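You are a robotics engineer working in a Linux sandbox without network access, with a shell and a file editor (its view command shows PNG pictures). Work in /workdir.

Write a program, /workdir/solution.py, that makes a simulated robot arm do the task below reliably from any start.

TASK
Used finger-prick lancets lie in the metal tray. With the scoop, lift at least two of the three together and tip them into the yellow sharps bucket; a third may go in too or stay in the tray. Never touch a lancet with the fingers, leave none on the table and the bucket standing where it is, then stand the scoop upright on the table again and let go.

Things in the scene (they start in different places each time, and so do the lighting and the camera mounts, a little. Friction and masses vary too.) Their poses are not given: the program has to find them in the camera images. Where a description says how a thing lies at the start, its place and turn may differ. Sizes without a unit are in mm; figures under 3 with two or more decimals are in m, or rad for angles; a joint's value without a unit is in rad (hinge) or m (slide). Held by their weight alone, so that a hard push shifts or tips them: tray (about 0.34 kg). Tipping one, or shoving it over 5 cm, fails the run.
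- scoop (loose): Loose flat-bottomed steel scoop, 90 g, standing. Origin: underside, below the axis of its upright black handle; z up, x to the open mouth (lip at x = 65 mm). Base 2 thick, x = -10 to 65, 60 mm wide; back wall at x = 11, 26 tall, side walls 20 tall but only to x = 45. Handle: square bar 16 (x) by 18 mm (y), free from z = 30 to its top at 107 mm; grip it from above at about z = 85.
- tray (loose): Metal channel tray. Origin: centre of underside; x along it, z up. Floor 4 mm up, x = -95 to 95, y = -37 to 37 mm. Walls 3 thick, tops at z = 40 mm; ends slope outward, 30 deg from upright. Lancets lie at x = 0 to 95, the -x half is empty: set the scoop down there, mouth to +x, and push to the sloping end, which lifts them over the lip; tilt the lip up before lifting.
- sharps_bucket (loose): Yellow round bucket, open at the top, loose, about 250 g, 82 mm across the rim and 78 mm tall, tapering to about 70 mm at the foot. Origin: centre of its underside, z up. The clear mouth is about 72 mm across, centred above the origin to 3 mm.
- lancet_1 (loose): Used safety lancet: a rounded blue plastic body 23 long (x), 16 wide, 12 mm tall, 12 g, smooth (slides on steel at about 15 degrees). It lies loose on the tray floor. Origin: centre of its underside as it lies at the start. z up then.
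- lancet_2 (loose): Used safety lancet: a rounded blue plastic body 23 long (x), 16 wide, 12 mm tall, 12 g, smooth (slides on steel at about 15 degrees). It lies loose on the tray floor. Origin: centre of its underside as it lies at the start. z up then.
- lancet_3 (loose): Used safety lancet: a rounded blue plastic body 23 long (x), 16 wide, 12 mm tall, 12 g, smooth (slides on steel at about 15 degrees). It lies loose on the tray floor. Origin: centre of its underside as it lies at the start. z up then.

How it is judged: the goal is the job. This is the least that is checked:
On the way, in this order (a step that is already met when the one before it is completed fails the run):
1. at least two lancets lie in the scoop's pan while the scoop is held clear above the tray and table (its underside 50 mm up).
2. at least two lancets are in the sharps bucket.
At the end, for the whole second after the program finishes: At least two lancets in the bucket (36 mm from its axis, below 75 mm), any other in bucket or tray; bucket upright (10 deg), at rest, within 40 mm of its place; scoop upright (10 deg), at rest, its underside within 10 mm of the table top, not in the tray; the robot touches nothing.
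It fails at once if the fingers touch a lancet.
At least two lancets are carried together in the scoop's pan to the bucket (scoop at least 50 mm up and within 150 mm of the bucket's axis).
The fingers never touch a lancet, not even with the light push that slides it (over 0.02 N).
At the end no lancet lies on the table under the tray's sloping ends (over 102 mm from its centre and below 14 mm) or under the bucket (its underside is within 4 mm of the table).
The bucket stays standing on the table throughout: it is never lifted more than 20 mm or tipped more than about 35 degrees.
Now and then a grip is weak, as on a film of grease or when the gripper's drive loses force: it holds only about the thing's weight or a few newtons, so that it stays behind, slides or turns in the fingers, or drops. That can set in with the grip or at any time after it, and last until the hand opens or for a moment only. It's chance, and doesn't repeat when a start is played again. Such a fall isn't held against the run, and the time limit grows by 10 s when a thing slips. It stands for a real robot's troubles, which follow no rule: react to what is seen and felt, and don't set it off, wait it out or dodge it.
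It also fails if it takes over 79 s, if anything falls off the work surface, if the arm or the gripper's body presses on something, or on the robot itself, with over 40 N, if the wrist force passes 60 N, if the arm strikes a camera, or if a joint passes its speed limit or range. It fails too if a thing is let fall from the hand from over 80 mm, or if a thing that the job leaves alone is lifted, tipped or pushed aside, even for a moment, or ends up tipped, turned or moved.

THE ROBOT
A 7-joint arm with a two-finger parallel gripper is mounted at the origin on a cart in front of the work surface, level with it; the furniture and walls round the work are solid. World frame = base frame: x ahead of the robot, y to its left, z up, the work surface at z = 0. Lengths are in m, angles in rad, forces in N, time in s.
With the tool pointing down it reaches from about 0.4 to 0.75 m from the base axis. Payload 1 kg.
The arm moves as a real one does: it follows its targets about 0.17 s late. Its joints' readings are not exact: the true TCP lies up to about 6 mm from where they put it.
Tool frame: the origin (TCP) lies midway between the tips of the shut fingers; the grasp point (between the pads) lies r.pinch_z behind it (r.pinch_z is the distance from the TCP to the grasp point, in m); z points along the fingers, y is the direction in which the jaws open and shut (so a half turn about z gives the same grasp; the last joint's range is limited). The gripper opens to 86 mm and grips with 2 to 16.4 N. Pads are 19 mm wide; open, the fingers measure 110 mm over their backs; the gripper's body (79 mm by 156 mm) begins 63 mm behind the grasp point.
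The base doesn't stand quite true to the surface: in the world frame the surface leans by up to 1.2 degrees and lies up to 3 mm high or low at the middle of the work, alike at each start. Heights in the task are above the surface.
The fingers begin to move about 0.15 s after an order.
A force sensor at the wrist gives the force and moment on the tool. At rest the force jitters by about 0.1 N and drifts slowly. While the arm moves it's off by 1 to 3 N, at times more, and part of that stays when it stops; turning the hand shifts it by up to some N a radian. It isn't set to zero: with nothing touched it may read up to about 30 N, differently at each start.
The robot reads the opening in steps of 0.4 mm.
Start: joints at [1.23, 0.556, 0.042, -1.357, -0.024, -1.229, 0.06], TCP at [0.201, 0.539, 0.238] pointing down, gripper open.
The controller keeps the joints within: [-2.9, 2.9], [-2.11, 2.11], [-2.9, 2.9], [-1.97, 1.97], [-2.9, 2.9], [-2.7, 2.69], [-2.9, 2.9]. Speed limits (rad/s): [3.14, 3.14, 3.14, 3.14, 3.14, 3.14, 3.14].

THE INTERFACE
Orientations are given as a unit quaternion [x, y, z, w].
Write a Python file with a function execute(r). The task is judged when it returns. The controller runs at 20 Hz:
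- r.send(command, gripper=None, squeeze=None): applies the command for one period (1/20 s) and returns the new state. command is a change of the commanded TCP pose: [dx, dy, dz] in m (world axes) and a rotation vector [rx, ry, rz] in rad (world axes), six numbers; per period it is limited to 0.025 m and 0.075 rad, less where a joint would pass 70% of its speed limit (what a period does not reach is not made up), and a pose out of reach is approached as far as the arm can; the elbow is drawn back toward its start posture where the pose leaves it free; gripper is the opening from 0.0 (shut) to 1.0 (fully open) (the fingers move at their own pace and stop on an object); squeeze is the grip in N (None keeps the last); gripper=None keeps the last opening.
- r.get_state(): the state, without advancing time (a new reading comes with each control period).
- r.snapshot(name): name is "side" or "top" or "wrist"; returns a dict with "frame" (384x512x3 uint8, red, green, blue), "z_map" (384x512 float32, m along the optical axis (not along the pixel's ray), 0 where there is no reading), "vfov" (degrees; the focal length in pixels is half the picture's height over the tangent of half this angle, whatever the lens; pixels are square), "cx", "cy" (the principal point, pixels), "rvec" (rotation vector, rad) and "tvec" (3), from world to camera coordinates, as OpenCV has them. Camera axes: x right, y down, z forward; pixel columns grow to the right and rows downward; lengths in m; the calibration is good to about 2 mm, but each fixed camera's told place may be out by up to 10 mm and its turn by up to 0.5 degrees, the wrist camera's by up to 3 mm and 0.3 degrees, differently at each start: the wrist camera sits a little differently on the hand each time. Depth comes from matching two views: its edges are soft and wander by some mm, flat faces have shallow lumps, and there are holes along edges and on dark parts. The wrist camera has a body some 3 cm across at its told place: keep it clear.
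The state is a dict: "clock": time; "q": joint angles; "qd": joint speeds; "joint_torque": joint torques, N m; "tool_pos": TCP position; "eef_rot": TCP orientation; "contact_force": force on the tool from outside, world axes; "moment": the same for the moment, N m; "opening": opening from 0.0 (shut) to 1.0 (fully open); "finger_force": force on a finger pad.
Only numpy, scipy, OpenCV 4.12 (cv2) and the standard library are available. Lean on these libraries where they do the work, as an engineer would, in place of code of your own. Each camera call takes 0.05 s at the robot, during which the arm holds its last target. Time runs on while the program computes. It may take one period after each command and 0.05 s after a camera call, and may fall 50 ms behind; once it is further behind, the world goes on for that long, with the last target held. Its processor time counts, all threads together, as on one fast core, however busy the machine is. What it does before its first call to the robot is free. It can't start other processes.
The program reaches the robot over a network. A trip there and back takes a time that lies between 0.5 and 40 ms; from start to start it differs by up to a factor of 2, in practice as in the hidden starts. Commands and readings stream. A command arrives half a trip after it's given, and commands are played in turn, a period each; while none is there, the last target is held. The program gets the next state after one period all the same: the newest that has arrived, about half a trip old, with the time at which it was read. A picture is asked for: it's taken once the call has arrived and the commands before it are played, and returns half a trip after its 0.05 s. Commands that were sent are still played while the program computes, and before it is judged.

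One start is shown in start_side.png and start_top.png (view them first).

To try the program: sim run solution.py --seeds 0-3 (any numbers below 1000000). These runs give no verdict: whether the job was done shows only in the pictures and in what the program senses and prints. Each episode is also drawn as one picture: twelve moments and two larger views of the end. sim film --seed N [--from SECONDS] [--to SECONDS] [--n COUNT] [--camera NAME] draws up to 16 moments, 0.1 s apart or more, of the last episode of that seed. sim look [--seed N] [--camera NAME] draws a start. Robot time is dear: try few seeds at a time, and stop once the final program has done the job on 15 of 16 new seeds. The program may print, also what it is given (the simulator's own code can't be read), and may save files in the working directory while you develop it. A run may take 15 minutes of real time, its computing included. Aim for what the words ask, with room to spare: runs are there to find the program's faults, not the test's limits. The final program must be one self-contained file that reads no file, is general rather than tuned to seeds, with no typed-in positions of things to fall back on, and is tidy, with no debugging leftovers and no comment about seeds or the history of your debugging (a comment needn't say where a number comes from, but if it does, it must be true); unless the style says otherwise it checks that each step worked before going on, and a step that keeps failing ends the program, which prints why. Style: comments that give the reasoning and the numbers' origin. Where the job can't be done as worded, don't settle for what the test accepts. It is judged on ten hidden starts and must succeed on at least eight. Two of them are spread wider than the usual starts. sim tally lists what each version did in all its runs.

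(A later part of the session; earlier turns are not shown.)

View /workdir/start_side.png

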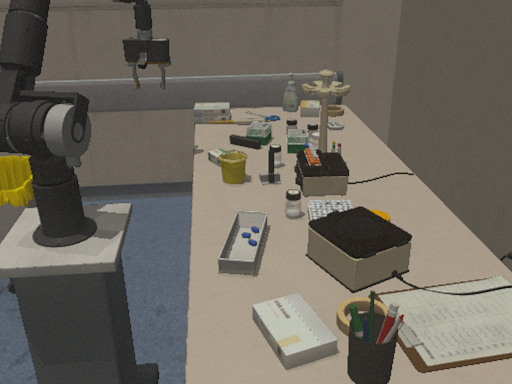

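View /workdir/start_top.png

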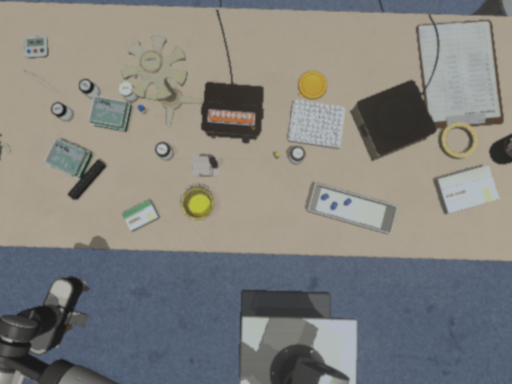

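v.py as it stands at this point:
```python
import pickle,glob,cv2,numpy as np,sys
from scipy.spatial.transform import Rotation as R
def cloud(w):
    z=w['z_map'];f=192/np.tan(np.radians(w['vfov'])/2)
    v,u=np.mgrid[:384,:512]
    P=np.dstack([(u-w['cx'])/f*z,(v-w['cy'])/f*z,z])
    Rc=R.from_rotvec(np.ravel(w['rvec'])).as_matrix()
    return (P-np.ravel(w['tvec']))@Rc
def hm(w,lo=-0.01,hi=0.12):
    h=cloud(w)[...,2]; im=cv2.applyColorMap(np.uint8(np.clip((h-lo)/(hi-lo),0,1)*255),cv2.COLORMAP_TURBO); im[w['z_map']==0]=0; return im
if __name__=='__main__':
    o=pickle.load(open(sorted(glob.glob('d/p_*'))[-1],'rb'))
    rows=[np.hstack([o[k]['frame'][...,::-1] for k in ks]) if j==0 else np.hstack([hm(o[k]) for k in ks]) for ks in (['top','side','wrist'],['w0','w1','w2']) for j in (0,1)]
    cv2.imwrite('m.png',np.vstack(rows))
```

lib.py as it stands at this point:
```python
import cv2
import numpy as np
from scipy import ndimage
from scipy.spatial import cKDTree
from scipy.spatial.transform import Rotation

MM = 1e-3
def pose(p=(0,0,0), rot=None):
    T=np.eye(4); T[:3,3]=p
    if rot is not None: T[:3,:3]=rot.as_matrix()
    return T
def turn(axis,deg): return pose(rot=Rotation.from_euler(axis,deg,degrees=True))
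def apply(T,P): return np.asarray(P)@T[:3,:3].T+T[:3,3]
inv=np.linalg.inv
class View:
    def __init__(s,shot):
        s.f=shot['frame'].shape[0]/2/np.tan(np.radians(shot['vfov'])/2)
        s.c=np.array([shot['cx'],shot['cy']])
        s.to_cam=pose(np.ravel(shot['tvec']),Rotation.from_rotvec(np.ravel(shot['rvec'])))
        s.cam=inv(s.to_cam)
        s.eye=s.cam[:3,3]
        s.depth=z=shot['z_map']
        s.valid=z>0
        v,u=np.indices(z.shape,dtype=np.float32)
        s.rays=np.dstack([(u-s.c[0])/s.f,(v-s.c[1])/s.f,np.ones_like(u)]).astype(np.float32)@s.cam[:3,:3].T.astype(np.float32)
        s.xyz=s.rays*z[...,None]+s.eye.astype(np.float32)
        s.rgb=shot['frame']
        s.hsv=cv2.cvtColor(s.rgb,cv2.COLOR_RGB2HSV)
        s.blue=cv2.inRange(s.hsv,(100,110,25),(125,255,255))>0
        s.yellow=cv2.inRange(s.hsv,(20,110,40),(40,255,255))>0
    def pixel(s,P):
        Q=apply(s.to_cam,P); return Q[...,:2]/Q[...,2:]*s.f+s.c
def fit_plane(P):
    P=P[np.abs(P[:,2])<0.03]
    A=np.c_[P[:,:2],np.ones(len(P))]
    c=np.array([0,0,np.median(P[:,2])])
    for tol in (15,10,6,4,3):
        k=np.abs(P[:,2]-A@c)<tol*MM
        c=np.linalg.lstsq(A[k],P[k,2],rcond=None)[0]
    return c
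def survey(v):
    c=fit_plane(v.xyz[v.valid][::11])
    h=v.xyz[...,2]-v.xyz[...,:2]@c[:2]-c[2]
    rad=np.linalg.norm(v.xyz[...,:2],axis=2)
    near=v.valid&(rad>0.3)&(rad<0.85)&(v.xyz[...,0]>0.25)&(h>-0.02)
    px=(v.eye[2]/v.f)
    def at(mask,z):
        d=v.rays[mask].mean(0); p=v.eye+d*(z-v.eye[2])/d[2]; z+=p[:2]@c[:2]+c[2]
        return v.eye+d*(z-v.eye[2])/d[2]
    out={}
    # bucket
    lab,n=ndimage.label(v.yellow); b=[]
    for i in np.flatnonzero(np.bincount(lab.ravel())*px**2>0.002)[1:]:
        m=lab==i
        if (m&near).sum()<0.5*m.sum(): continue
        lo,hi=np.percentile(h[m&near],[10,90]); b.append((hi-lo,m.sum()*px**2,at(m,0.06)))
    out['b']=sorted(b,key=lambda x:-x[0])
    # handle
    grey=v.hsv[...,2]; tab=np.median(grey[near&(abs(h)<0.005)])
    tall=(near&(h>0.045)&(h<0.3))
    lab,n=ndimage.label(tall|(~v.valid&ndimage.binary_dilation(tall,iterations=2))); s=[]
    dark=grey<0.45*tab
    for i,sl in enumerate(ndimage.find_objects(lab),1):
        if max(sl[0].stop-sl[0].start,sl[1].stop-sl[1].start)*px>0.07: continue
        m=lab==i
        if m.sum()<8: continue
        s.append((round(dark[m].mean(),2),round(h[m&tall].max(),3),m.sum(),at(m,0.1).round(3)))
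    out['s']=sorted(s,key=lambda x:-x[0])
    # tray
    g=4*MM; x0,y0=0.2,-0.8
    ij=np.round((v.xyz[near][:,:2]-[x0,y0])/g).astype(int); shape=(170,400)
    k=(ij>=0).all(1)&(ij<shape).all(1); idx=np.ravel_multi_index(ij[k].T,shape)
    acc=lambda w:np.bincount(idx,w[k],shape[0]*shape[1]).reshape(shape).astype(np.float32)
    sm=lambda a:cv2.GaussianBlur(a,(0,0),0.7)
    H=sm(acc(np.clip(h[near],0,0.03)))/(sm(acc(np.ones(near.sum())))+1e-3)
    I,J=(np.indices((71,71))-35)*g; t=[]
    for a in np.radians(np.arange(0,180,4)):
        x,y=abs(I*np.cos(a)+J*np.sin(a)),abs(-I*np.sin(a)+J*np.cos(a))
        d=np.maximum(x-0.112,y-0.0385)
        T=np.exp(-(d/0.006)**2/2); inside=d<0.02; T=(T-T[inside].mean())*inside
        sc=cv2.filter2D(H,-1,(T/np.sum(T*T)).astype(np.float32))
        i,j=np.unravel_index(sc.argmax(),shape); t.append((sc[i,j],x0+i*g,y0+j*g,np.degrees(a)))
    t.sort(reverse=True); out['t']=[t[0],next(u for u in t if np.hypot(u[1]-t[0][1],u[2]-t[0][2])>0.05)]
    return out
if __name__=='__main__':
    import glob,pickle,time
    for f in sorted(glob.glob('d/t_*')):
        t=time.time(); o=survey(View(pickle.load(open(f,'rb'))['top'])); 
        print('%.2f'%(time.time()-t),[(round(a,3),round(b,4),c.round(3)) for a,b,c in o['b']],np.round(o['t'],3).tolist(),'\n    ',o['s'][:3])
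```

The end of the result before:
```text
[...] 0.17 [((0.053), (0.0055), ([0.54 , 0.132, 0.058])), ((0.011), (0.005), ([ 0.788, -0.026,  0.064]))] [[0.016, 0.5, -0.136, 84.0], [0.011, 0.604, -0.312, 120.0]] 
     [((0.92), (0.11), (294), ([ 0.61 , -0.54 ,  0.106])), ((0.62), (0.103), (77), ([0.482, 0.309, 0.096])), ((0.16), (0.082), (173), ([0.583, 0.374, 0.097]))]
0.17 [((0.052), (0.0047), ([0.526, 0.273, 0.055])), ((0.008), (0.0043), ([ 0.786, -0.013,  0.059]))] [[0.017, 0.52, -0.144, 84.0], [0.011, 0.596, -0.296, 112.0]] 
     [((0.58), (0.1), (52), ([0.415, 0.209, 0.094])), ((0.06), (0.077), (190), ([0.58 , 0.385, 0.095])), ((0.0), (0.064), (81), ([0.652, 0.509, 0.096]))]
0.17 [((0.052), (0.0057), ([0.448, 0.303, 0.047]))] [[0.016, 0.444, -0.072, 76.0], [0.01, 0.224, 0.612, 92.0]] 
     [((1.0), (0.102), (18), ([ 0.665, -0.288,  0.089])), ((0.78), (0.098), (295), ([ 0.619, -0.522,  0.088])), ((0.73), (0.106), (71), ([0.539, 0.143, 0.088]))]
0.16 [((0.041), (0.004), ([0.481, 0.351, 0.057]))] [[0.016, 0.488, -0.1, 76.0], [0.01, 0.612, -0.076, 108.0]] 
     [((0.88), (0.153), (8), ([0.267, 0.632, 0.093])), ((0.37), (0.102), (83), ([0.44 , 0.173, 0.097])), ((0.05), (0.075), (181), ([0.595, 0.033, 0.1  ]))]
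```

```bash
cd /workdir; sed -i '/^if __name__/,$d' lib.py; cat > probe_tail.py <<'E'
import pickle,time
def execute(r):
    o=survey(View(r.snapshot('top')))
    s=r.get_state(); cur=pose(s['tool_pos'],Rotation.from_quat(s['eef_rot']))
    def go(T,dur,g=None):
        nonlocal cur
        A=cur.copy(); rv=Rotation.from_matrix(T[:3,:3]@A[:3,:3].T).as_rotvec(); n=int(dur*20); pu=0
        for i in range(1,n+1):
            t=i/n;u=t*t*(3-2*t); r.send(np.r_[T[:3,3]-A[:3,3],rv]*(u-pu),g); pu=u
        cur=T
        for i in range(10): s=r.send(np.zeros(6),g)
        print(np.round(s['tool_pos']-T[:3,3],4),np.round(s['q'],2))
    sc=[c for c in o['s'] if 0.085<c[1]<0.12 and 35<c[2]<130][0][3]; b=o['b'][0][2]; t=o['t'][0]
    out=dict(sc=sc,b=b,t=t)
    down=turn('x',180)
    go(pose((sc[0],sc[1],0.17))@down,2.0); out['ws']=r.snapshot('wrist')
    go(pose((max(b[0]-0.02,.4),b[1],0.17))@down,1); out['wb']=r.snapshot('wrist')
    go(pose((max(t[1]-0.02,.4),t[2],0.15))@turn('z',t[3]-90)@down,1.3); out['wt']=r.snapshot('wrist'); out['wt2']=r.snapshot('wrist')
    pickle.dump(out,open('d/w_%d.pk'%int(time.time()*1000),'wb'))
E
cat lib.py probe_tail.py > probe.py; sim run probe.py --seeds 9-11; python3 -c "
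from v import *
rows=[]
for f in sorted(glob.glob('d/w_*')):
    o=pickle.load(open(f,'rb'))
    rows+= [np.hstack([o[k]['frame'][:300,:,::-1] for k in ('ws','wb','wt')]),np.hstack([hm(o[k])[:300] for k in ('ws','wb','wt')])]
    print(np.abs(o['wt']['z_map']-o['wt2']['z_map'])[(o['wt']['z_map']>0)&(o['wt2']['z_map']>0)].mean())
cv2.imwrite('m.png',np.vstack(rows))"
```

View /workdir/m.png

```text
seed 9: ran (7.52 s, 0.16 s of it while the program computed)
  peaks (forces smoothed over 0.04 s; joint_speed as a share of its limit): {'wrist_N': 1.27, 'joint_speed': 0.36}
  printed:
    [ 0.0011  0.0005 -0.0003] [ 0.41  0.65 -0.19 -1.45  0.13 -1.06  0.19]
    [ 0.0013 -0.0007  0.0002] [ 0.68  0.46 -0.2  -1.79  0.11 -0.91  0.44]
    [0.0006 0.0003 0.0004] [-0.13  0.52 -0.18 -1.74  0.11 -0.89 -0.53]
seed 10: ran (7.53 s, 0.17 s of it while the program computed)
  peaks (forces smoothed over 0.04 s; joint_speed as a share of its limit): {'wrist_N': 1.1, 'joint_speed': 0.26}
  printed:
    [ 0.0006 -0.0007 -0.001 ] [ 0.74  0.52 -0.27 -1.71  0.16 -0.94  0.41]
    [ 0.0008  0.0002 -0.0005] [ 0.43  0.65 -0.12 -1.43  0.08 -1.07  0.29]
    [0.0007 0.0003 0.0005] [-0.26  0.51 -0.21 -1.76  0.13 -0.88 -0.35]
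seed 11: ran (7.52 s, 0.16 s of it while the program computed)
  peaks (forces smoothed over 0.04 s; joint_speed as a share of its limit): {'wrist_N': 1.26, 'joint_speed': 0.39}
  printed:
    [0.0007 0.0003 0.0004] [ 0.49  0.47 -0.42 -1.82  0.24 -0.9  -0.04]
    [ 0.0008 -0.0001 -0.0005] [ 0.75  0.49 -0.39 -1.78  0.23 -0.91  0.26]
    [ 0.0006  0.0032 -0.0016] [-0.3   0.6  -0.36 -1.67  0.25 -0.92 -0.44]
seed 9 drawn, picture: /workdir/pics/film_24_9.png
seed 10 drawn, picture: /workdir/pics/film_24_10.png
seed 11 drawn, picture: /workdir/pics/film_24_11.png
3 run
0.0012356408
0.0013763305
0.0011616718
```

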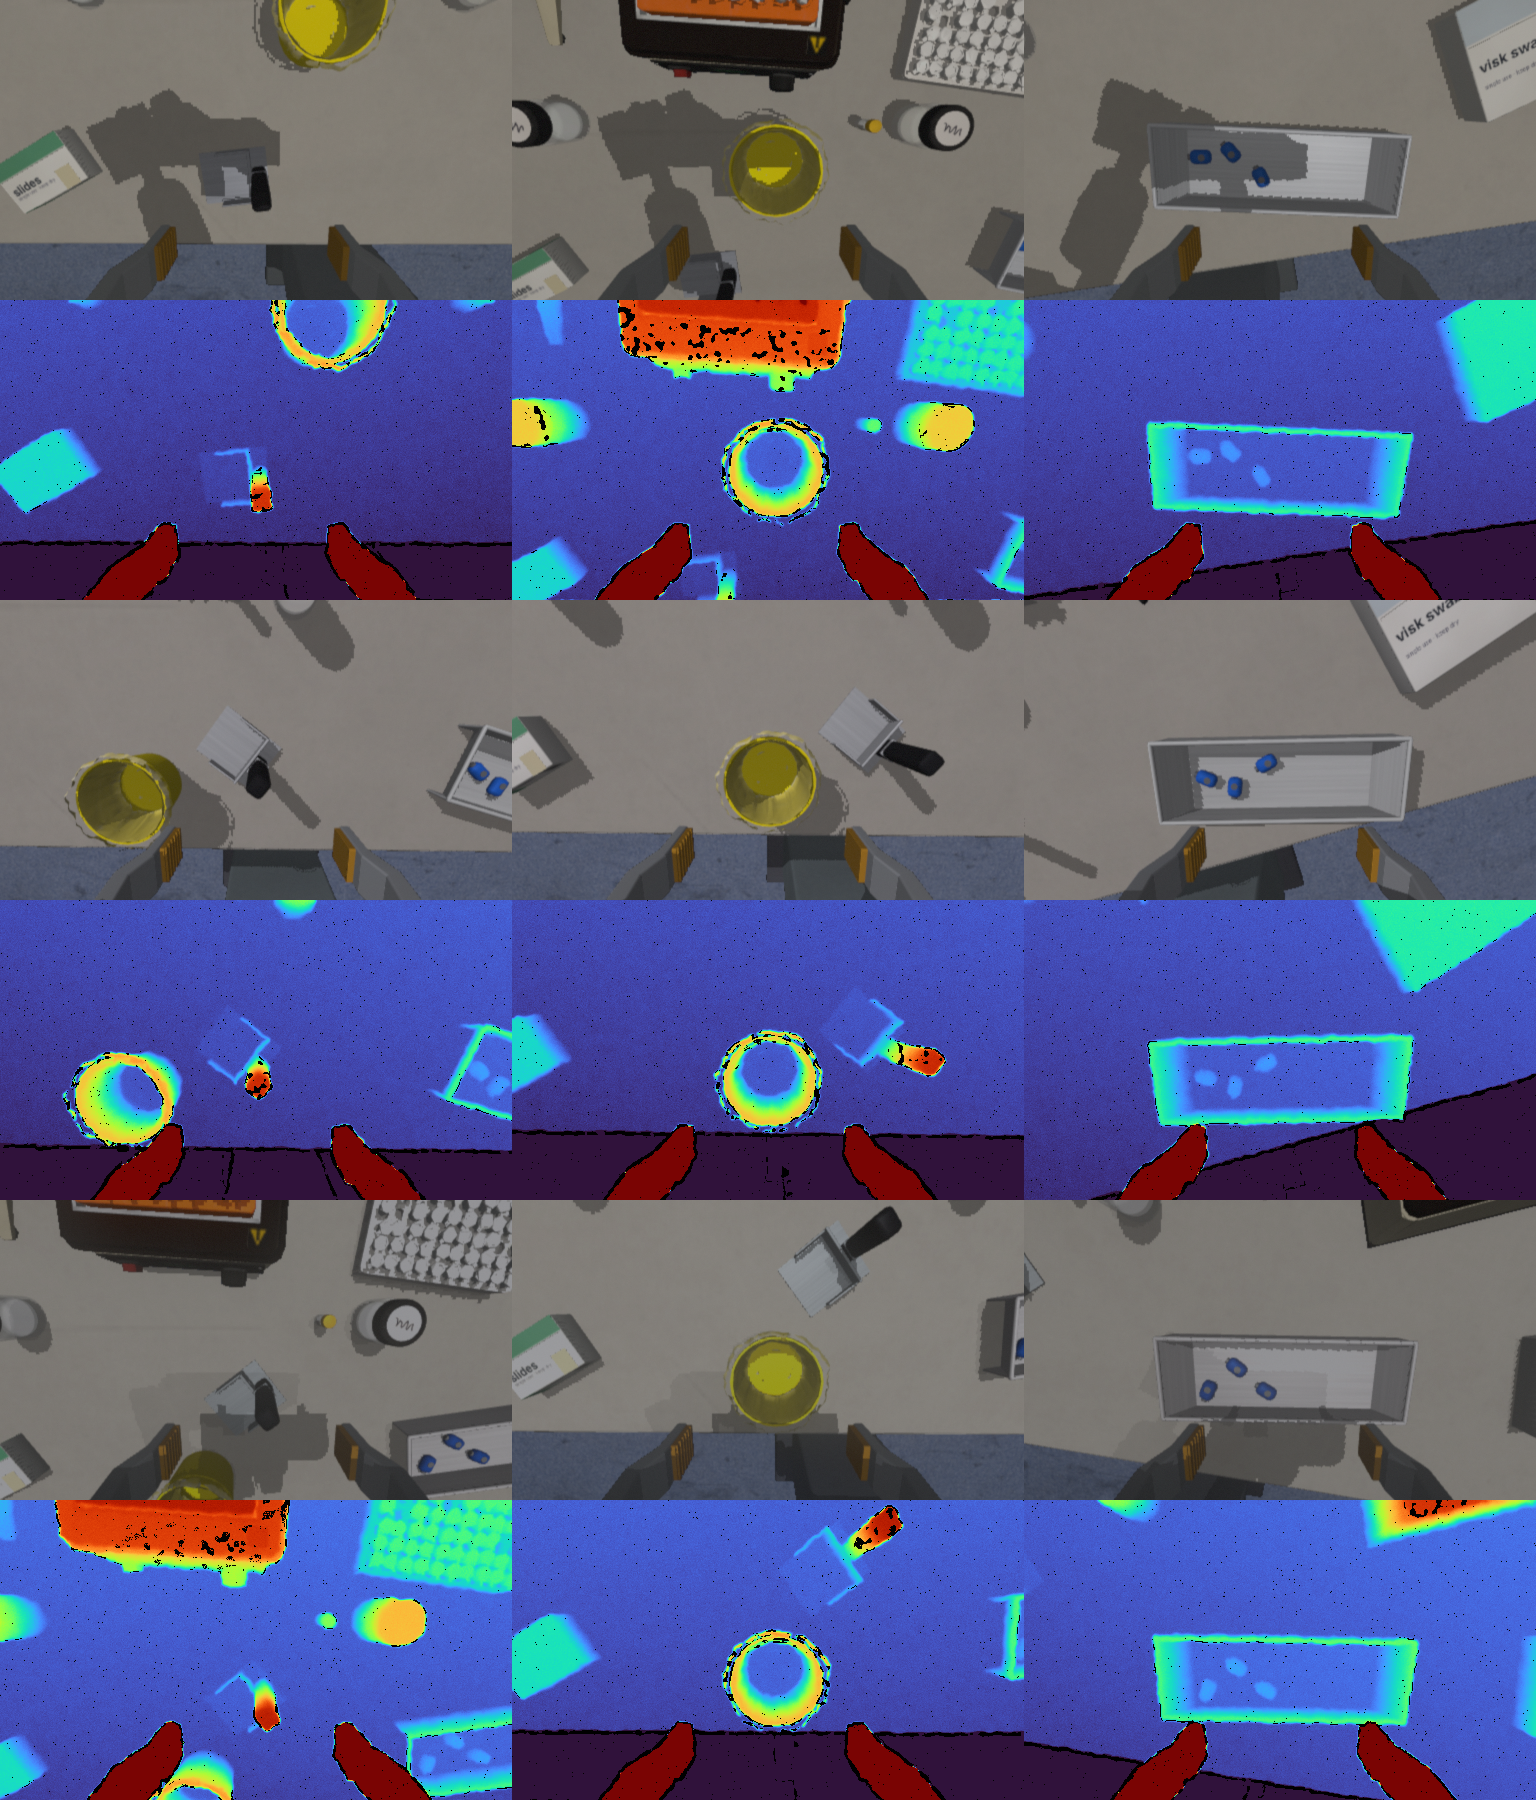

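```bash
cd /workdir; cat > fit.py <<'E'
from lib import *
from scipy.optimize import least_squares
def box(lo,hi,frame=np.eye(4)):
    lo,hi=np.array(lo)*MM,np.array(hi)*MM; half=(hi-lo)/2; F=[]
    for k in range(3):
        for s in (-1,1):
            ax=np.roll(np.eye(3),-k-1,0); ax[2]*=s
            F.append((apply(frame,(lo+hi)/2+ax[2]*half[k]),ax@frame[:3,:3].T,np.r_[np.roll(half,-k-1)[:2],0]))
    return F
class Shape:
    def __init__(s,*boxes):
        s.centre,s.axes,s.half=map(np.array,zip(*sum(boxes,[])))
    def distance(s,T,P,eye):
        Ti=inv(T); e=apply(Ti,eye)
        k=np.einsum('fi,fi->f',e-s.centre,s.axes[:,2])>0
        A=s.axes[k]; 
        q=(apply(Ti,P)@A.reshape(-1,3).T).reshape(len(P),-1,3)-np.einsum('fij,fj->fi',A,s.centre[k])
        q=np.maximum(np.abs(q)-s.half[k],0)
        return np.sqrt(np.einsum('nfi,nfi->nf',q,q).min(1))
    def fit(s,T,P,eye,sigma,reach=0.012,n=600):
        P=P[s.distance(T,P,eye)<reach]; P=P[::len(P)//n+1]
        sigma=np.array(sigma,float); free=sigma>0
        def moved(x):
            d=np.zeros(6); d[free]=x*sigma[free]
            return T@pose(d[:3]*MM,Rotation.from_rotvec(d[3:],degrees=True))
        x=np.zeros(free.sum())
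        for sc in (4,1.5):
            x=least_squares(lambda x:np.r_[s.distance(moved(x),P,eye)/MM,x],x,loss='cauchy',f_scale=sc,max_nfev=10,ftol=1e-3).x
        T=moved(x); d=s.distance(T,P,eye)
        return T,np.mean(d<0.002),len(P)
SCOOP=Shape(box((-10,-30,0),(65,30,2)),box((9,-30,2),(11,30,26)),box((11,28,2),(45,30,20)),box((11,-30,2),(45,-28,20)),box((-8,-9,2),(8,9,107)))
END=pose((0.095,0,0.004))@turn('y',30)
TRAY=Shape(box((-95,-37,0),(95,37,4)),box((-116,37,0),(116,40,40)),box((-116,-40,0),(116,-37,40)),box((0,-37,0),(3,37,41.6),END),box((0,-37,0),(3,37,41.6),turn('z',180)@END))
def table(v,xy):
    P=v.xyz[::3,::3][v.valid[::3,::3]]; P=P[np.linalg.norm(P[:,:2]-xy[:2],axis=1)<0.2]
    c=fit_plane(P); n=np.array([-c[0],-c[1],1])
    return pose((xy[0],xy[1],c@[xy[0],xy[1],1]),Rotation.align_vectors([n],[[0,0,1]])[0])
def draw(v,T,shape,im,s):
    for c,a,h in zip(shape.centre,shape.axes,shape.half):
        p=v.pixel(apply(T,[c+a[0]*h[0]*i+a[1]*h[1]*j for i,j in ((1,1),(1,-1),(-1,-1),(-1,1))]))
        cv2.polylines(im,[np.int32((p+.5)*s)],True,(0,0,255),1)
if __name__=='__main__':
    import glob,pickle,time
    rows=[]
    for f in sorted(glob.glob('d/w_*')):
        o=pickle.load(open(f,'rb')); v=View(o['ws']); t=time.time()
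        B=table(v,o['sc']); L=apply(inv(B),v.xyz[v.valid&~v.yellow]); rr=np.hypot(L[:,0],L[:,1])
        top=L[(L[:,2]>0.09)&(L[:,2]<0.115)&(rr<0.035)]; B=B@pose((*np.median(top[:,:2],0),0))
        P=v.xyz[v.valid&~v.yellow][(rr<0.09)&(L[:,2]>0.005)&(L[:,2]<0.115)]
        Q=P[P[:,2]<0.03]
        sc=[np.mean(np.minimum(SCOOP.distance(B@turn('z',a),Q[::3],v.eye),0.008)) for a in range(0,360,10)]
        T,q,n=SCOOP.fit(B@turn('z',10*np.argmin(sc)),P,v.eye,(10,10,0,0,0,10))
        print(time.time()-t,q,n,np.round(T[:3,3]-o['sc'],4),np.degrees(np.arctan2(T[1,0],T[0,0])))
        im=cv2.resize(v.rgb[...,::-1],None,fx=4,fy=4,interpolation=0);draw(v,T,SCOOP,im,4); a=im[480:900,700:1200]
        v=View(o['wb']); P=v.xyz[v.valid&~v.yellow]; L=apply(inv(T),P);P=P[(L[:,2]>.005)&(np.hypot(L[:,0],L[:,1])<.1)]
        if len(P): T2,q,n=SCOOP.fit(T,P,v.eye,(10,10,0,0,0,10)); print('   second view',q,n,np.round(T2[:3,3]-T[:3,3],4),np.degrees(np.arctan2(T2[1,0],T2[0,0])))
        for k in ('wt','wt2'):
            v=View(o[k]); t=time.time(); B=table(v,np.array(o['t'][1:3]))@turn('z',o['t'][3]); P=v.xyz[v.valid&~v.blue]; L=apply(inv(B),P); P=P[(L[:,2]>0.003)&(L[:,2]<0.05)&(abs(L[:,0])<.14)&(abs(L[:,1])<.06)]
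            T,q,n=TRAY.fit(B,P,v.eye,(10,10,3,0,0,10),0.02,1200); print('  tray',time.time()-t,q,n,np.round((inv(B)@T)[:3,3],4),np.degrees(np.arctan2(T[1,0],T[0,0])))
        im=cv2.resize(v.rgb[...,::-1],None,fx=4,fy=4,interpolation=0);draw(v,T,TRAY,im,4)
        rows.append(np.hstack([a,im[480:900,450:1600]]))
    cv2.imwrite('m.png',np.vstack(rows))
    v=View(pickle.load(open(sorted(glob.glob('d/t_*'))[0],'rb'))['top']); P=v.xyz[v.valid]; P=P[(P[:,2]>0.14)&(P[:,0]>.45)&(P[:,1]>0)]; print(np.percentile(P,[0,1,50,99,100],axis=0))
E
OMP_NUM_THREADS=1 python3 fit.py
```

View /workdir/m.png

```text
0.030892133712768555 0.794044665012407 403 [ 0.003  -0.0043 -0.0961] 95.94003933485658
   second view 0.7969924812030075 532 [ 0.     -0.0012 -0.    ] 96.1448629983592
  tray 0.029325008392333984 0.9015979814970564 1189 [-0.0027  0.0027 -0.0001] 77.50995424748422
  tray 0.030969619750976562 0.9156829679595279 1186 [-0.0026  0.0028 -0.    ] 77.52929284880489
0.023498058319091797 0.8461538461538461 429 [ 0.0152 -0.0031 -0.1021] 53.2005571532073
   second view 0.8525179856115108 556 [0.0014 0.0001 0.    ] 53.92534971805624
  tray 0.026033639907836914 0.9000876424189308 1141 [ 0.0032 -0.0102 -0.0002] 73.41316482377813
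  tray 0.027858734130859375 0.8993875765529309 1143 [ 0.003  -0.0102 -0.0002] 73.43814086277435
0.021303176879882812 0.8296460176991151 452 [-0.0095 -0.0095 -0.0925] 128.24714438064234
   second view 0.7919463087248322 596 [0.0002 0.0003 0.    ] 127.66164571347677
  tray 0.02465200424194336 0.9084507042253521 1136 [-0.0019  0.0108  0.0001] 99.16867918522694
  tray 0.02547430992126465 0.9025460930640913 1139 [-0.0019  0.0108  0.0001] 99.12883244580084
[[0.69238698 0.30828589 0.14050579]
 [0.69538622 0.3107974  0.16020019]
 [0.75365871 0.37700745 0.26644611]
 [0.84123683 0.45620323 0.32634833]
 [0.86344326 0.47489119 0.32982409]]
```

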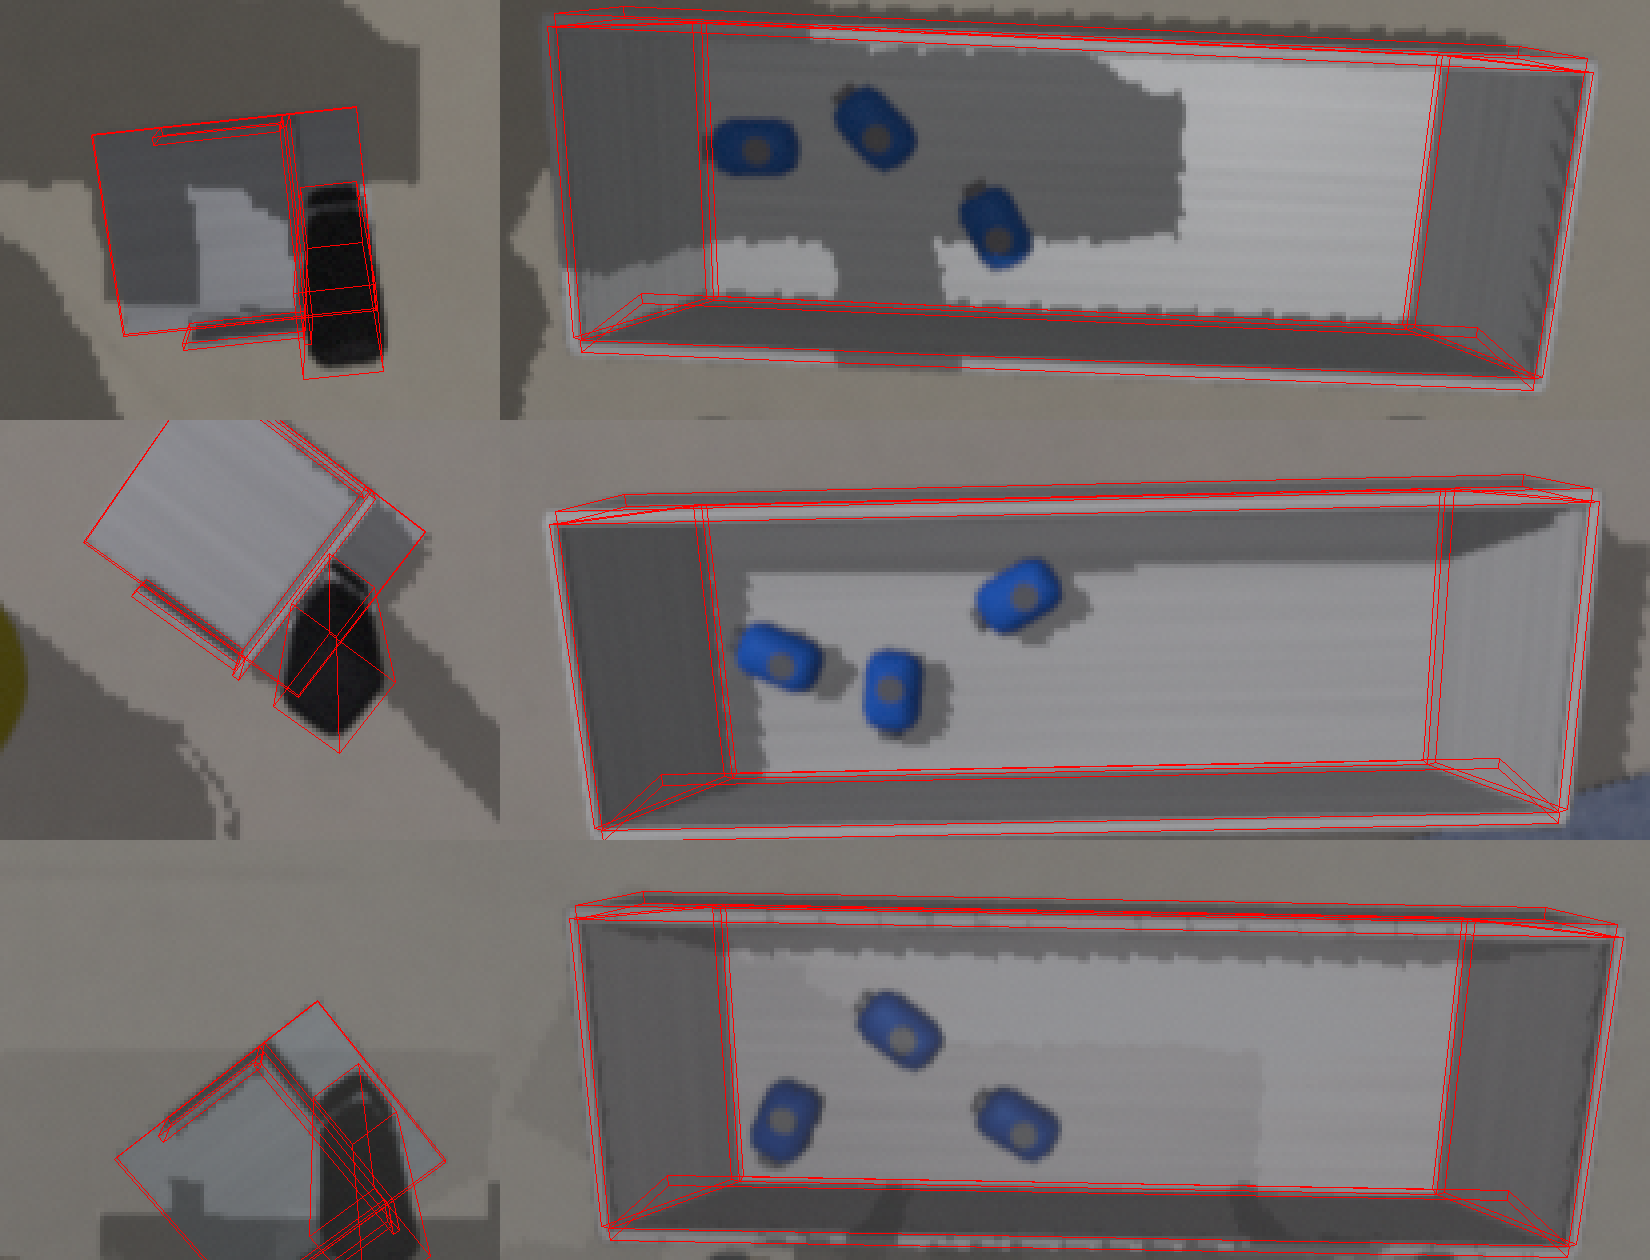

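```bash
cd /workdir; cat > percep.py <<'E'
import cv2
import numpy as np
from scipy import ndimage
from scipy.optimize import least_squares
from scipy.spatial.transform import Rotation
E
sed -n '/^MM/,/^def survey/p' lib.py | sed '$d' >> percep.py; sed -n '/^def survey/,$p' lib.py >> percep.py; sed -n '/^def box/,/^def draw/p' fit.py | sed '$d' >> percep.py
sed -i 's/(100,110,25)/(100,80,25)/;s/(20,110,40)/(20,85,30)/' percep.py
cat > body.py <<'E'
DOWN=turn('x',180)
def shift(x=0,y=0,z=0): return pose(np.array([x,y,z])*MM)
def heading(T): return np.degrees(np.arctan2(T[1,0],T[0,0]))
def blend(A,B,u):
    rv=Rotation.from_matrix(B[:3,:3]@A[:3,:3].T).as_rotvec()
    return pose(A[:3,3]+u*(B[:3,3]-A[:3,3]),Rotation.from_rotvec(rv*u)*Rotation.from_matrix(A[:3,:3]))
def gap(A,B): return np.linalg.norm(A[:3,3]-B[:3,3]),Rotation.from_matrix(B[:3,:3]@A[:3,:3].T).magnitude()
class Arm:
    def __init__(s,r):
        s.r=r; s.state=r.get_state(); s.cmd=s.pose()
    def pose(s): return pose(s.state['tool_pos'],Rotation.from_quat(s.state['eef_rot']))
    def step(s,T,**kw):
        rv=Rotation.from_matrix(T[:3,:3]@s.cmd[:3,:3].T).as_rotvec()
        s.state=s.r.send(np.r_[T[:3,3]-s.cmd[:3,3],rv],**kw); s.cmd=T
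    def wait(s,t,**kw):
        F=[]
        for _ in range(round(t*20)): s.step(s.cmd,**kw); F.append(s.state['contact_force'])
        return np.mean(F,0)
    def follow(s,path,t):
        n=max(2,int(np.ceil(t*20)))
        for i in range(1,n+1):
            u=i/n; s.step(path(u*u*(3-2*u)))
    def move(s,T,v=0.25,w=0.7):
        A=s.cmd; d,a=gap(A,T); s.follow(lambda u:blend(A,T,u),max(d/v,a/w,np.sqrt(6*d/1.0)))
    def settle(s):
        s.wait(0.5); s.cmd=s.pose()
    def look(s): return View(s.r.snapshot('wrist'))
def fit_bucket(v,B):
    B=table(v,B[:3,3]); P=apply(inv(B),v.xyz[v.valid&v.yellow]); P=P[(P[:,2]>0.03)&(np.hypot(P[:,0],P[:,1])<0.07)]
    res=lambda x:(np.hypot(P[:,0]-x[0],P[:,1]-x[1])-x[2]-(P[:,2]-0.078)*6/78)/MM
    o=least_squares(res,[0,0,0.038],loss='cauchy',x_scale=MM); print('bucket',o.x.round(4),np.percentile(P[:,2],97))
    return B@pose((o.x[0],o.x[1],0))
def fit_tray(v,T,S=None):
    B=table(v,T[:3,3])@turn('z',heading(T)); P=v.xyz[v.valid&~v.blue&~v.yellow]; L=apply(inv(B),P); P=P[(L[:,2]>0.003)&(L[:,2]<0.05)&(abs(L[:,0])<.14)&(abs(L[:,1])<.06)]
    if S is not None: P=P[~((abs(apply(inv(S),P)-[0.0275,0,0.05])<[0.042,0.033,0.06]).all(1))]
    T2,q,n=TRAY.fit(B,P,v.eye,(10,10,3,0,0,10),0.02,1200); print('tray',q,n,(inv(T)@T2)[:3,3].round(4),round(heading(T2)-heading(T),2)); return T2
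def lancets(v,T): return apply(inv(T),v.xyz[v.valid&v.blue])
def show(T): return np.r_[T[:3,3]/MM,Rotation.from_matrix(T[:3,:3]).as_rotvec(degrees=True)].round(1)
def execute(r):
    o=survey(View(r.snapshot('top'))); a=Arm(r)
    sc=[c for c in o['s'] if 0.085<c[1]<0.12 and 35<c[2]<130][0][3]; b=o['b'][0][2]; t=o['t'][0]
    a.move(pose((max(b[0]-0.02,.4),b[1],0.17))@DOWN); a.settle(); B=fit_bucket(a.look(),pose(b))
    a.move(pose((max(t[1]-0.02,.4),t[2],0.16))@turn('z',t[3]-90)@DOWN); a.settle(); v=a.look(); T=fit_tray(v,pose((t[1],t[2],0))@turn('z',t[3]))
    a.move(pose((sc[0],sc[1],0.16))@DOWN); a.settle(); v=a.look()
    H=table(v,sc); L=apply(inv(H),v.xyz[v.valid&~v.yellow]); rr=np.hypot(L[:,0],L[:,1])
    top=L[(L[:,2]>0.09)&(L[:,2]<0.115)&(rr<0.035)]; H=H@pose((*np.median(top[:,:2],0),0))
    P=v.xyz[v.valid&~v.yellow][(rr<0.09)&(L[:,2]>0.005)&(L[:,2]<0.115)]; Q=P[P[:,2]<0.03]
    e=[np.mean(np.minimum(SCOOP.distance(H@turn('z',k),Q[::3],v.eye),0.008)) for k in range(0,360,10)]
    H,q,n=SCOOP.fit(H@turn('z',10*np.argmin(e)),P,v.eye,(10,10,0,0,0,10))
    HAND=shift(z=82-11.5)@turn('z',-90)@DOWN
    a.step(a.cmd,gripper=0.55)
    a.move(H@shift(z=55)@HAND); a.move(H@HAND,v=0.08); a.wait(0.3); a.wait(0.9,gripper=0,squeeze=16.4); print('grip',a.state['opening']*86,a.state['finger_force'])
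    G=inv(HAND)
    def measure():
        nonlocal G
        v=a.look(); S=a.pose()@G; P=v.xyz[v.valid&~v.blue&~v.yellow]; L=apply(inv(S),P); P=P[(abs(L-[0.0275,0,0.03])<[0.05,0.04,0.04]).all(1)]
        S2,q,n=SCOOP.fit(S,P,v.eye,(3,5,5,3,1,1),0.01); G=inv(a.pose())@S2; print('in hand',round(a.state['clock'],1),round(q,2),n,show(HAND@G),a.state['opening']*86); return v
    a.move(H@shift(z=95)@HAND); a.settle(); measure()
    a.move(T@shift(-76,0,95)@inv(G));a.move(T@shift(-76,0,55)@inv(G)); a.settle(); v=measure(); T=fit_tray(v,T,a.pose()@G)
    def at(x,z,tilt): return T@shift(x,0,z)@turn('y',-tilt)@shift(-65)@inv(G)
    a.move(at(-12,9,-1.5),v=0.08); a.wait(0.3); F0=a.wait(0.3); z=9
    while z>-3:
        z-=0.25; a.step(at(-12,z,-1.5)); f=a.state['contact_force']-F0
        if f[2]>2: break
    zc=apply(inv(T)@a.pose()@G,[0.065,0,0])[2]/MM; print('touch',z,zc,a.wait(0.4)-F0)
    z=zc; a.move(at(-12,z,-1.5)); print(a.wait(0.4)-F0)
    def push(x0,x1):
        for x in np.arange(x0,x1,1.25):
            a.step(at(x,z,-1.5)); f=T[:3,:3].T@(a.state['contact_force']-F0); p=apply(inv(T)@a.pose()@G,[0.065,0,0])/MM
            if int(x/1.25)%2==0: print('  ',round(a.state['clock'],2),p.round(1),f.round(1))
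        a.wait(0.4)
    push(-12,93.5); v=a.look(); T2=fit_tray(v,T,a.pose()@G)
    def climb(u):
        h=u*30
        tilt=-1.5+np.degrees(np.arcsin(min(h,29)/75))
        return at(93+h*np.tan(np.radians(30)),z+h,tilt)
    a.follow(climb,2.5); print(T[:3,:3].T@(a.wait(0.5)-F0)); a.look()
    a.move(shift(z=85)@a.cmd,v=0.1); a.settle(); measure()
    Bh=B@turn('z',heading(T))
    def pour(x,z,tilt): return Bh@shift(x,0,z)@turn('y',-tilt)@shift(-65)@inv(G)
    a.move(pour(-45,118,20),v=0.15); a.settle(); v=measure(); Bh=fit_bucket(v,Bh)@turn('z',heading(T))
    a.follow(lambda u:pour(-45+33*u,118-30*u,20-25*u),1.2)
    a.follow(lambda u:pour(-12,88-5*u,-5-30*u),2.5); a.wait(0.6); a.look()
    a.move(pour(-12,100,0)); a.move(H@shift(z=100)@inv(G)); a.settle(); measure()
    a.move(H@shift(z=5)@inv(G),v=0.1); a.wait(0.3); F0=a.wait(0.2); z=5
    while z>-6:
        z-=0.3; a.step(H@shift(z=z)@inv(G))
        if (a.state['contact_force']-F0)[2]>2: break
    print('down',z); a.wait(0.7,gripper=0.55); a.move(shift(z=90)@a.cmd); a.settle(); a.look()
E
cat > harness.py <<'E'

_execute=execute
def execute(r):
    import pickle,time,zlib
    class W:
        pinch_z=r.pinch_z; log=[]; shots=[]
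        def send(s,*a,**k):
            st=r.send(*a,**k); s.log.append(st); return st
        def get_state(s): return r.get_state()
        def snapshot(s,n):
            x=r.snapshot(n); s.shots.append((n,r.get_state(),x)); return x
    w=W(); tag='%08x'%(time.time_ns()//1000%16**8); print('TAG',tag)
    try: _execute(w)
    finally:
        for i in range(1): 
            pickle.dump((w.log,w.shots),open('d/r_%s.pk'%tag,'wb'))
E
cat > shots.py <<'E'
import sys,pickle,cv2,numpy as np
from v import hm
log,shots=pickle.load(open('d/r_%s.pk'%sys.argv[1],'rb'))
t0,t1=(float(x) for x in sys.argv[2:4]) if len(sys.argv)>3 else (0,999)
I=[]
for n,s,x in shots:
    if n=='wrist' and t0<=s['clock']<=t1:
        im=np.ascontiguousarray(x['frame'][:320,:,::-1]); im=cv2.convertScaleAbs(im,alpha=1.4); cv2.putText(im,'%.1f'%s['clock'],(5,20),0,.7,(0,255,255),2); I.append(im)
I=I[:20]; c=3 if len(I)<=12 else 4
while len(I)%c: I.append(I[0]*0)
cv2.imwrite('m.png',np.vstack([np.hstack(I[i:i+c]) for i in range(0,len(I),c)]))
E
cat percep.py body.py harness.py > dev.py; sim run dev.py --seeds 0 | tee out.txt; python3 shots.py $(grep -o 'TAG .*' out.txt|cut -c5-)
```

View /workdir/m.png

```text
seed 0: ran (42.35 s, 0.27 s of it while the program computed)
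  peaks (forces smoothed over 0.04 s; joint_speed as a share of its limit): {'wrist_N': 13.12, 'joint_speed': 0.3}
  printed:
    TAG fbcfeda1
    bucket [-0.0021 -0.0029  0.0371] 0.19768176217106118
    tray 0.8992443324937027 1191 [-0.0025  0.0032  0.0017] 1.05
    grip 15.880944587327566 16.34097933769226
    in hand 11.2 0.92 548 [ 0.2  1.3 -0.3  0.1 -0.3 -0.3] 15.880944587327566
    in hand 14.7 0.92 566 [ 0.4  1.6 -0.5  0.1 -0.5 -0.8] 15.880944587327566
    tray 0.8834618680377035 1167 [-0.0003  0.0003  0.0002] -0.23
    touch 2.25 3.372505247934812 [-1.55264735 -0.65124104  4.85876977]
    [-2.02630678 -0.89402956  6.40295796]
       18.33 [-13.8   0.3   2.9] [-1.5  1.4  6.4]
       18.43 [-13.8   0.3   2.9] [-1.5  1.6  6.5]
       18.53 [-13.8   0.3   2.8] [-2.1  1.5  7.5]
       18.63 [-12.   -0.7   2.8] [-2.   0.7  7.4]
       18.73 [-9.6 -1.   2.8] [-2.3  0.6  8.6]
       18.78 [-8.4 -1.1  2.7] [-2.4  0.5  9.3]
       18.88 [-5.7 -1.4  2.5] [-2.5  0.1 10.1]
       18.98 [-3.1 -1.7  2.4] [-3.2  0.1 10.6]
       19.08 [-0.2 -1.8  2.1] [-3.1  0.4 10. ]
       19.18 [ 2.6 -1.8  1.9] [-3.1  0.8 11.6]
       19.28 [ 5.4 -1.8  1.6] [-3.1  0.6 11.1]
       19.38 [ 7.9 -2.   1.5] [-3.5  0.6 12.2]
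       19.48 [ 9.7 -2.1  1.5] [-3.6  0.5 12.8]
       19.58 [11.9 -2.1  1.4] [-3.3 -0.1 13.7]
       19.68 [14.9 -2.2  1.5] [-3.   0.5 12.7]
       19.78 [17.4 -2.2  1.5] [-3.3  0.1 12.7]
       19.88 [19.9 -2.2  1.5] [-3.6  0.6 12.4]
       19.98 [22.5 -2.2  1.5] [-3.6  0.2 12.8]
       20.08 [25.  -2.2  1.5] [-3.2  0.3 12.3]
       20.18 [27.5 -2.2  1.5] [-3.4  0.2 12.8]
       20.28 [30.  -2.2  1.5] [-3.8  0.2 12.8]
       20.38 [32.5 -2.1  1.5] [-3.5  0.  12.7]
       20.48 [35.  -2.2  1.5] [-3.5  0.2 12.7]
       20.58 [37.6 -2.2  1.5] [-3.2 -0.1 12.7]
       20.68 [40.1 -2.1  1.5] [-3.4 -0.2 12.3]
       20.78 [42.6 -2.2  1.5] [-3.7  0.6 12.8]
       20.88 [45.1 -2.2  1.5] [-3.5  0.2 12.6]
       20.98 [47.7 -2.1  1.4] [-3.8  0.2 12.7]
       21.08 [50.1 -2.1  1.4] [-3.7 -0.  12.5]
       21.18 [52.7 -2.1  1.4] [-3.4  0.3 12.7]
       21.28 [55.2 -2.2  1.5] [-2.8  0.4 12.8]
       21.38 [57.7 -2.2  1.4] [-3.2  0.5 12.7]
       21.48 [60.1 -2.2  1.4] [-3.4  0.4 12.5]
       21.58 [62.7 -2.1  1.4] [-3.2  0.5 12.2]
       21.68 [65.2 -2.1  1.4] [-3.   0.3 12.3]
       21.78 [67.8 -2.1  1.4] [-2.7  0.1 12.6]
       21.88 [70.2 -2.2  1.4] [-3.5  0.1 12.8]
       21.98 [72.7 -2.2  1.4] [-3.5  0.6 12.7]
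       22.08 [75.3 -2.2  1.4] [-3.5  0.  12.9]
       22.18 [77.8 -2.2  1.4] [-3.3  0.2 12.2]
       22.28 [80.3 -2.3  1.4] [-3.3  0.4 12.5]
       22.38 [82.7 -2.3  1.4] [-3.2  0.3 12.4]
       22.48 [85.1 -2.3  1.4] [-3.7  0.5 12.4]
    tray 0.927013422818792 1192 [ 0.0004 -0.0001 -0.0002] 0.21
    [-0.25428623  0.2972894  -0.1233515 ]
    in hand 27.4 0.89 537 [-0.3  2.   0.   0.7 -0.1 -1.2] 15.880944587327566
    in hand 29.3 0.89 548 [-0.4  1.6  0.   0.5 -0.  -0.9] 15.880944587327566
    bucket [-0.0001 -0.0048  0.0384] 0.07795839326241787
    in hand 36.4 0.92 555 [ 0.1  1.3 -0.1  0.3 -0.1 -0.8] 15.880944587327566
    down -1.5999999999999985
seed 0 drawn, picture: /workdir/pics/film_25_0.png
1 run
```

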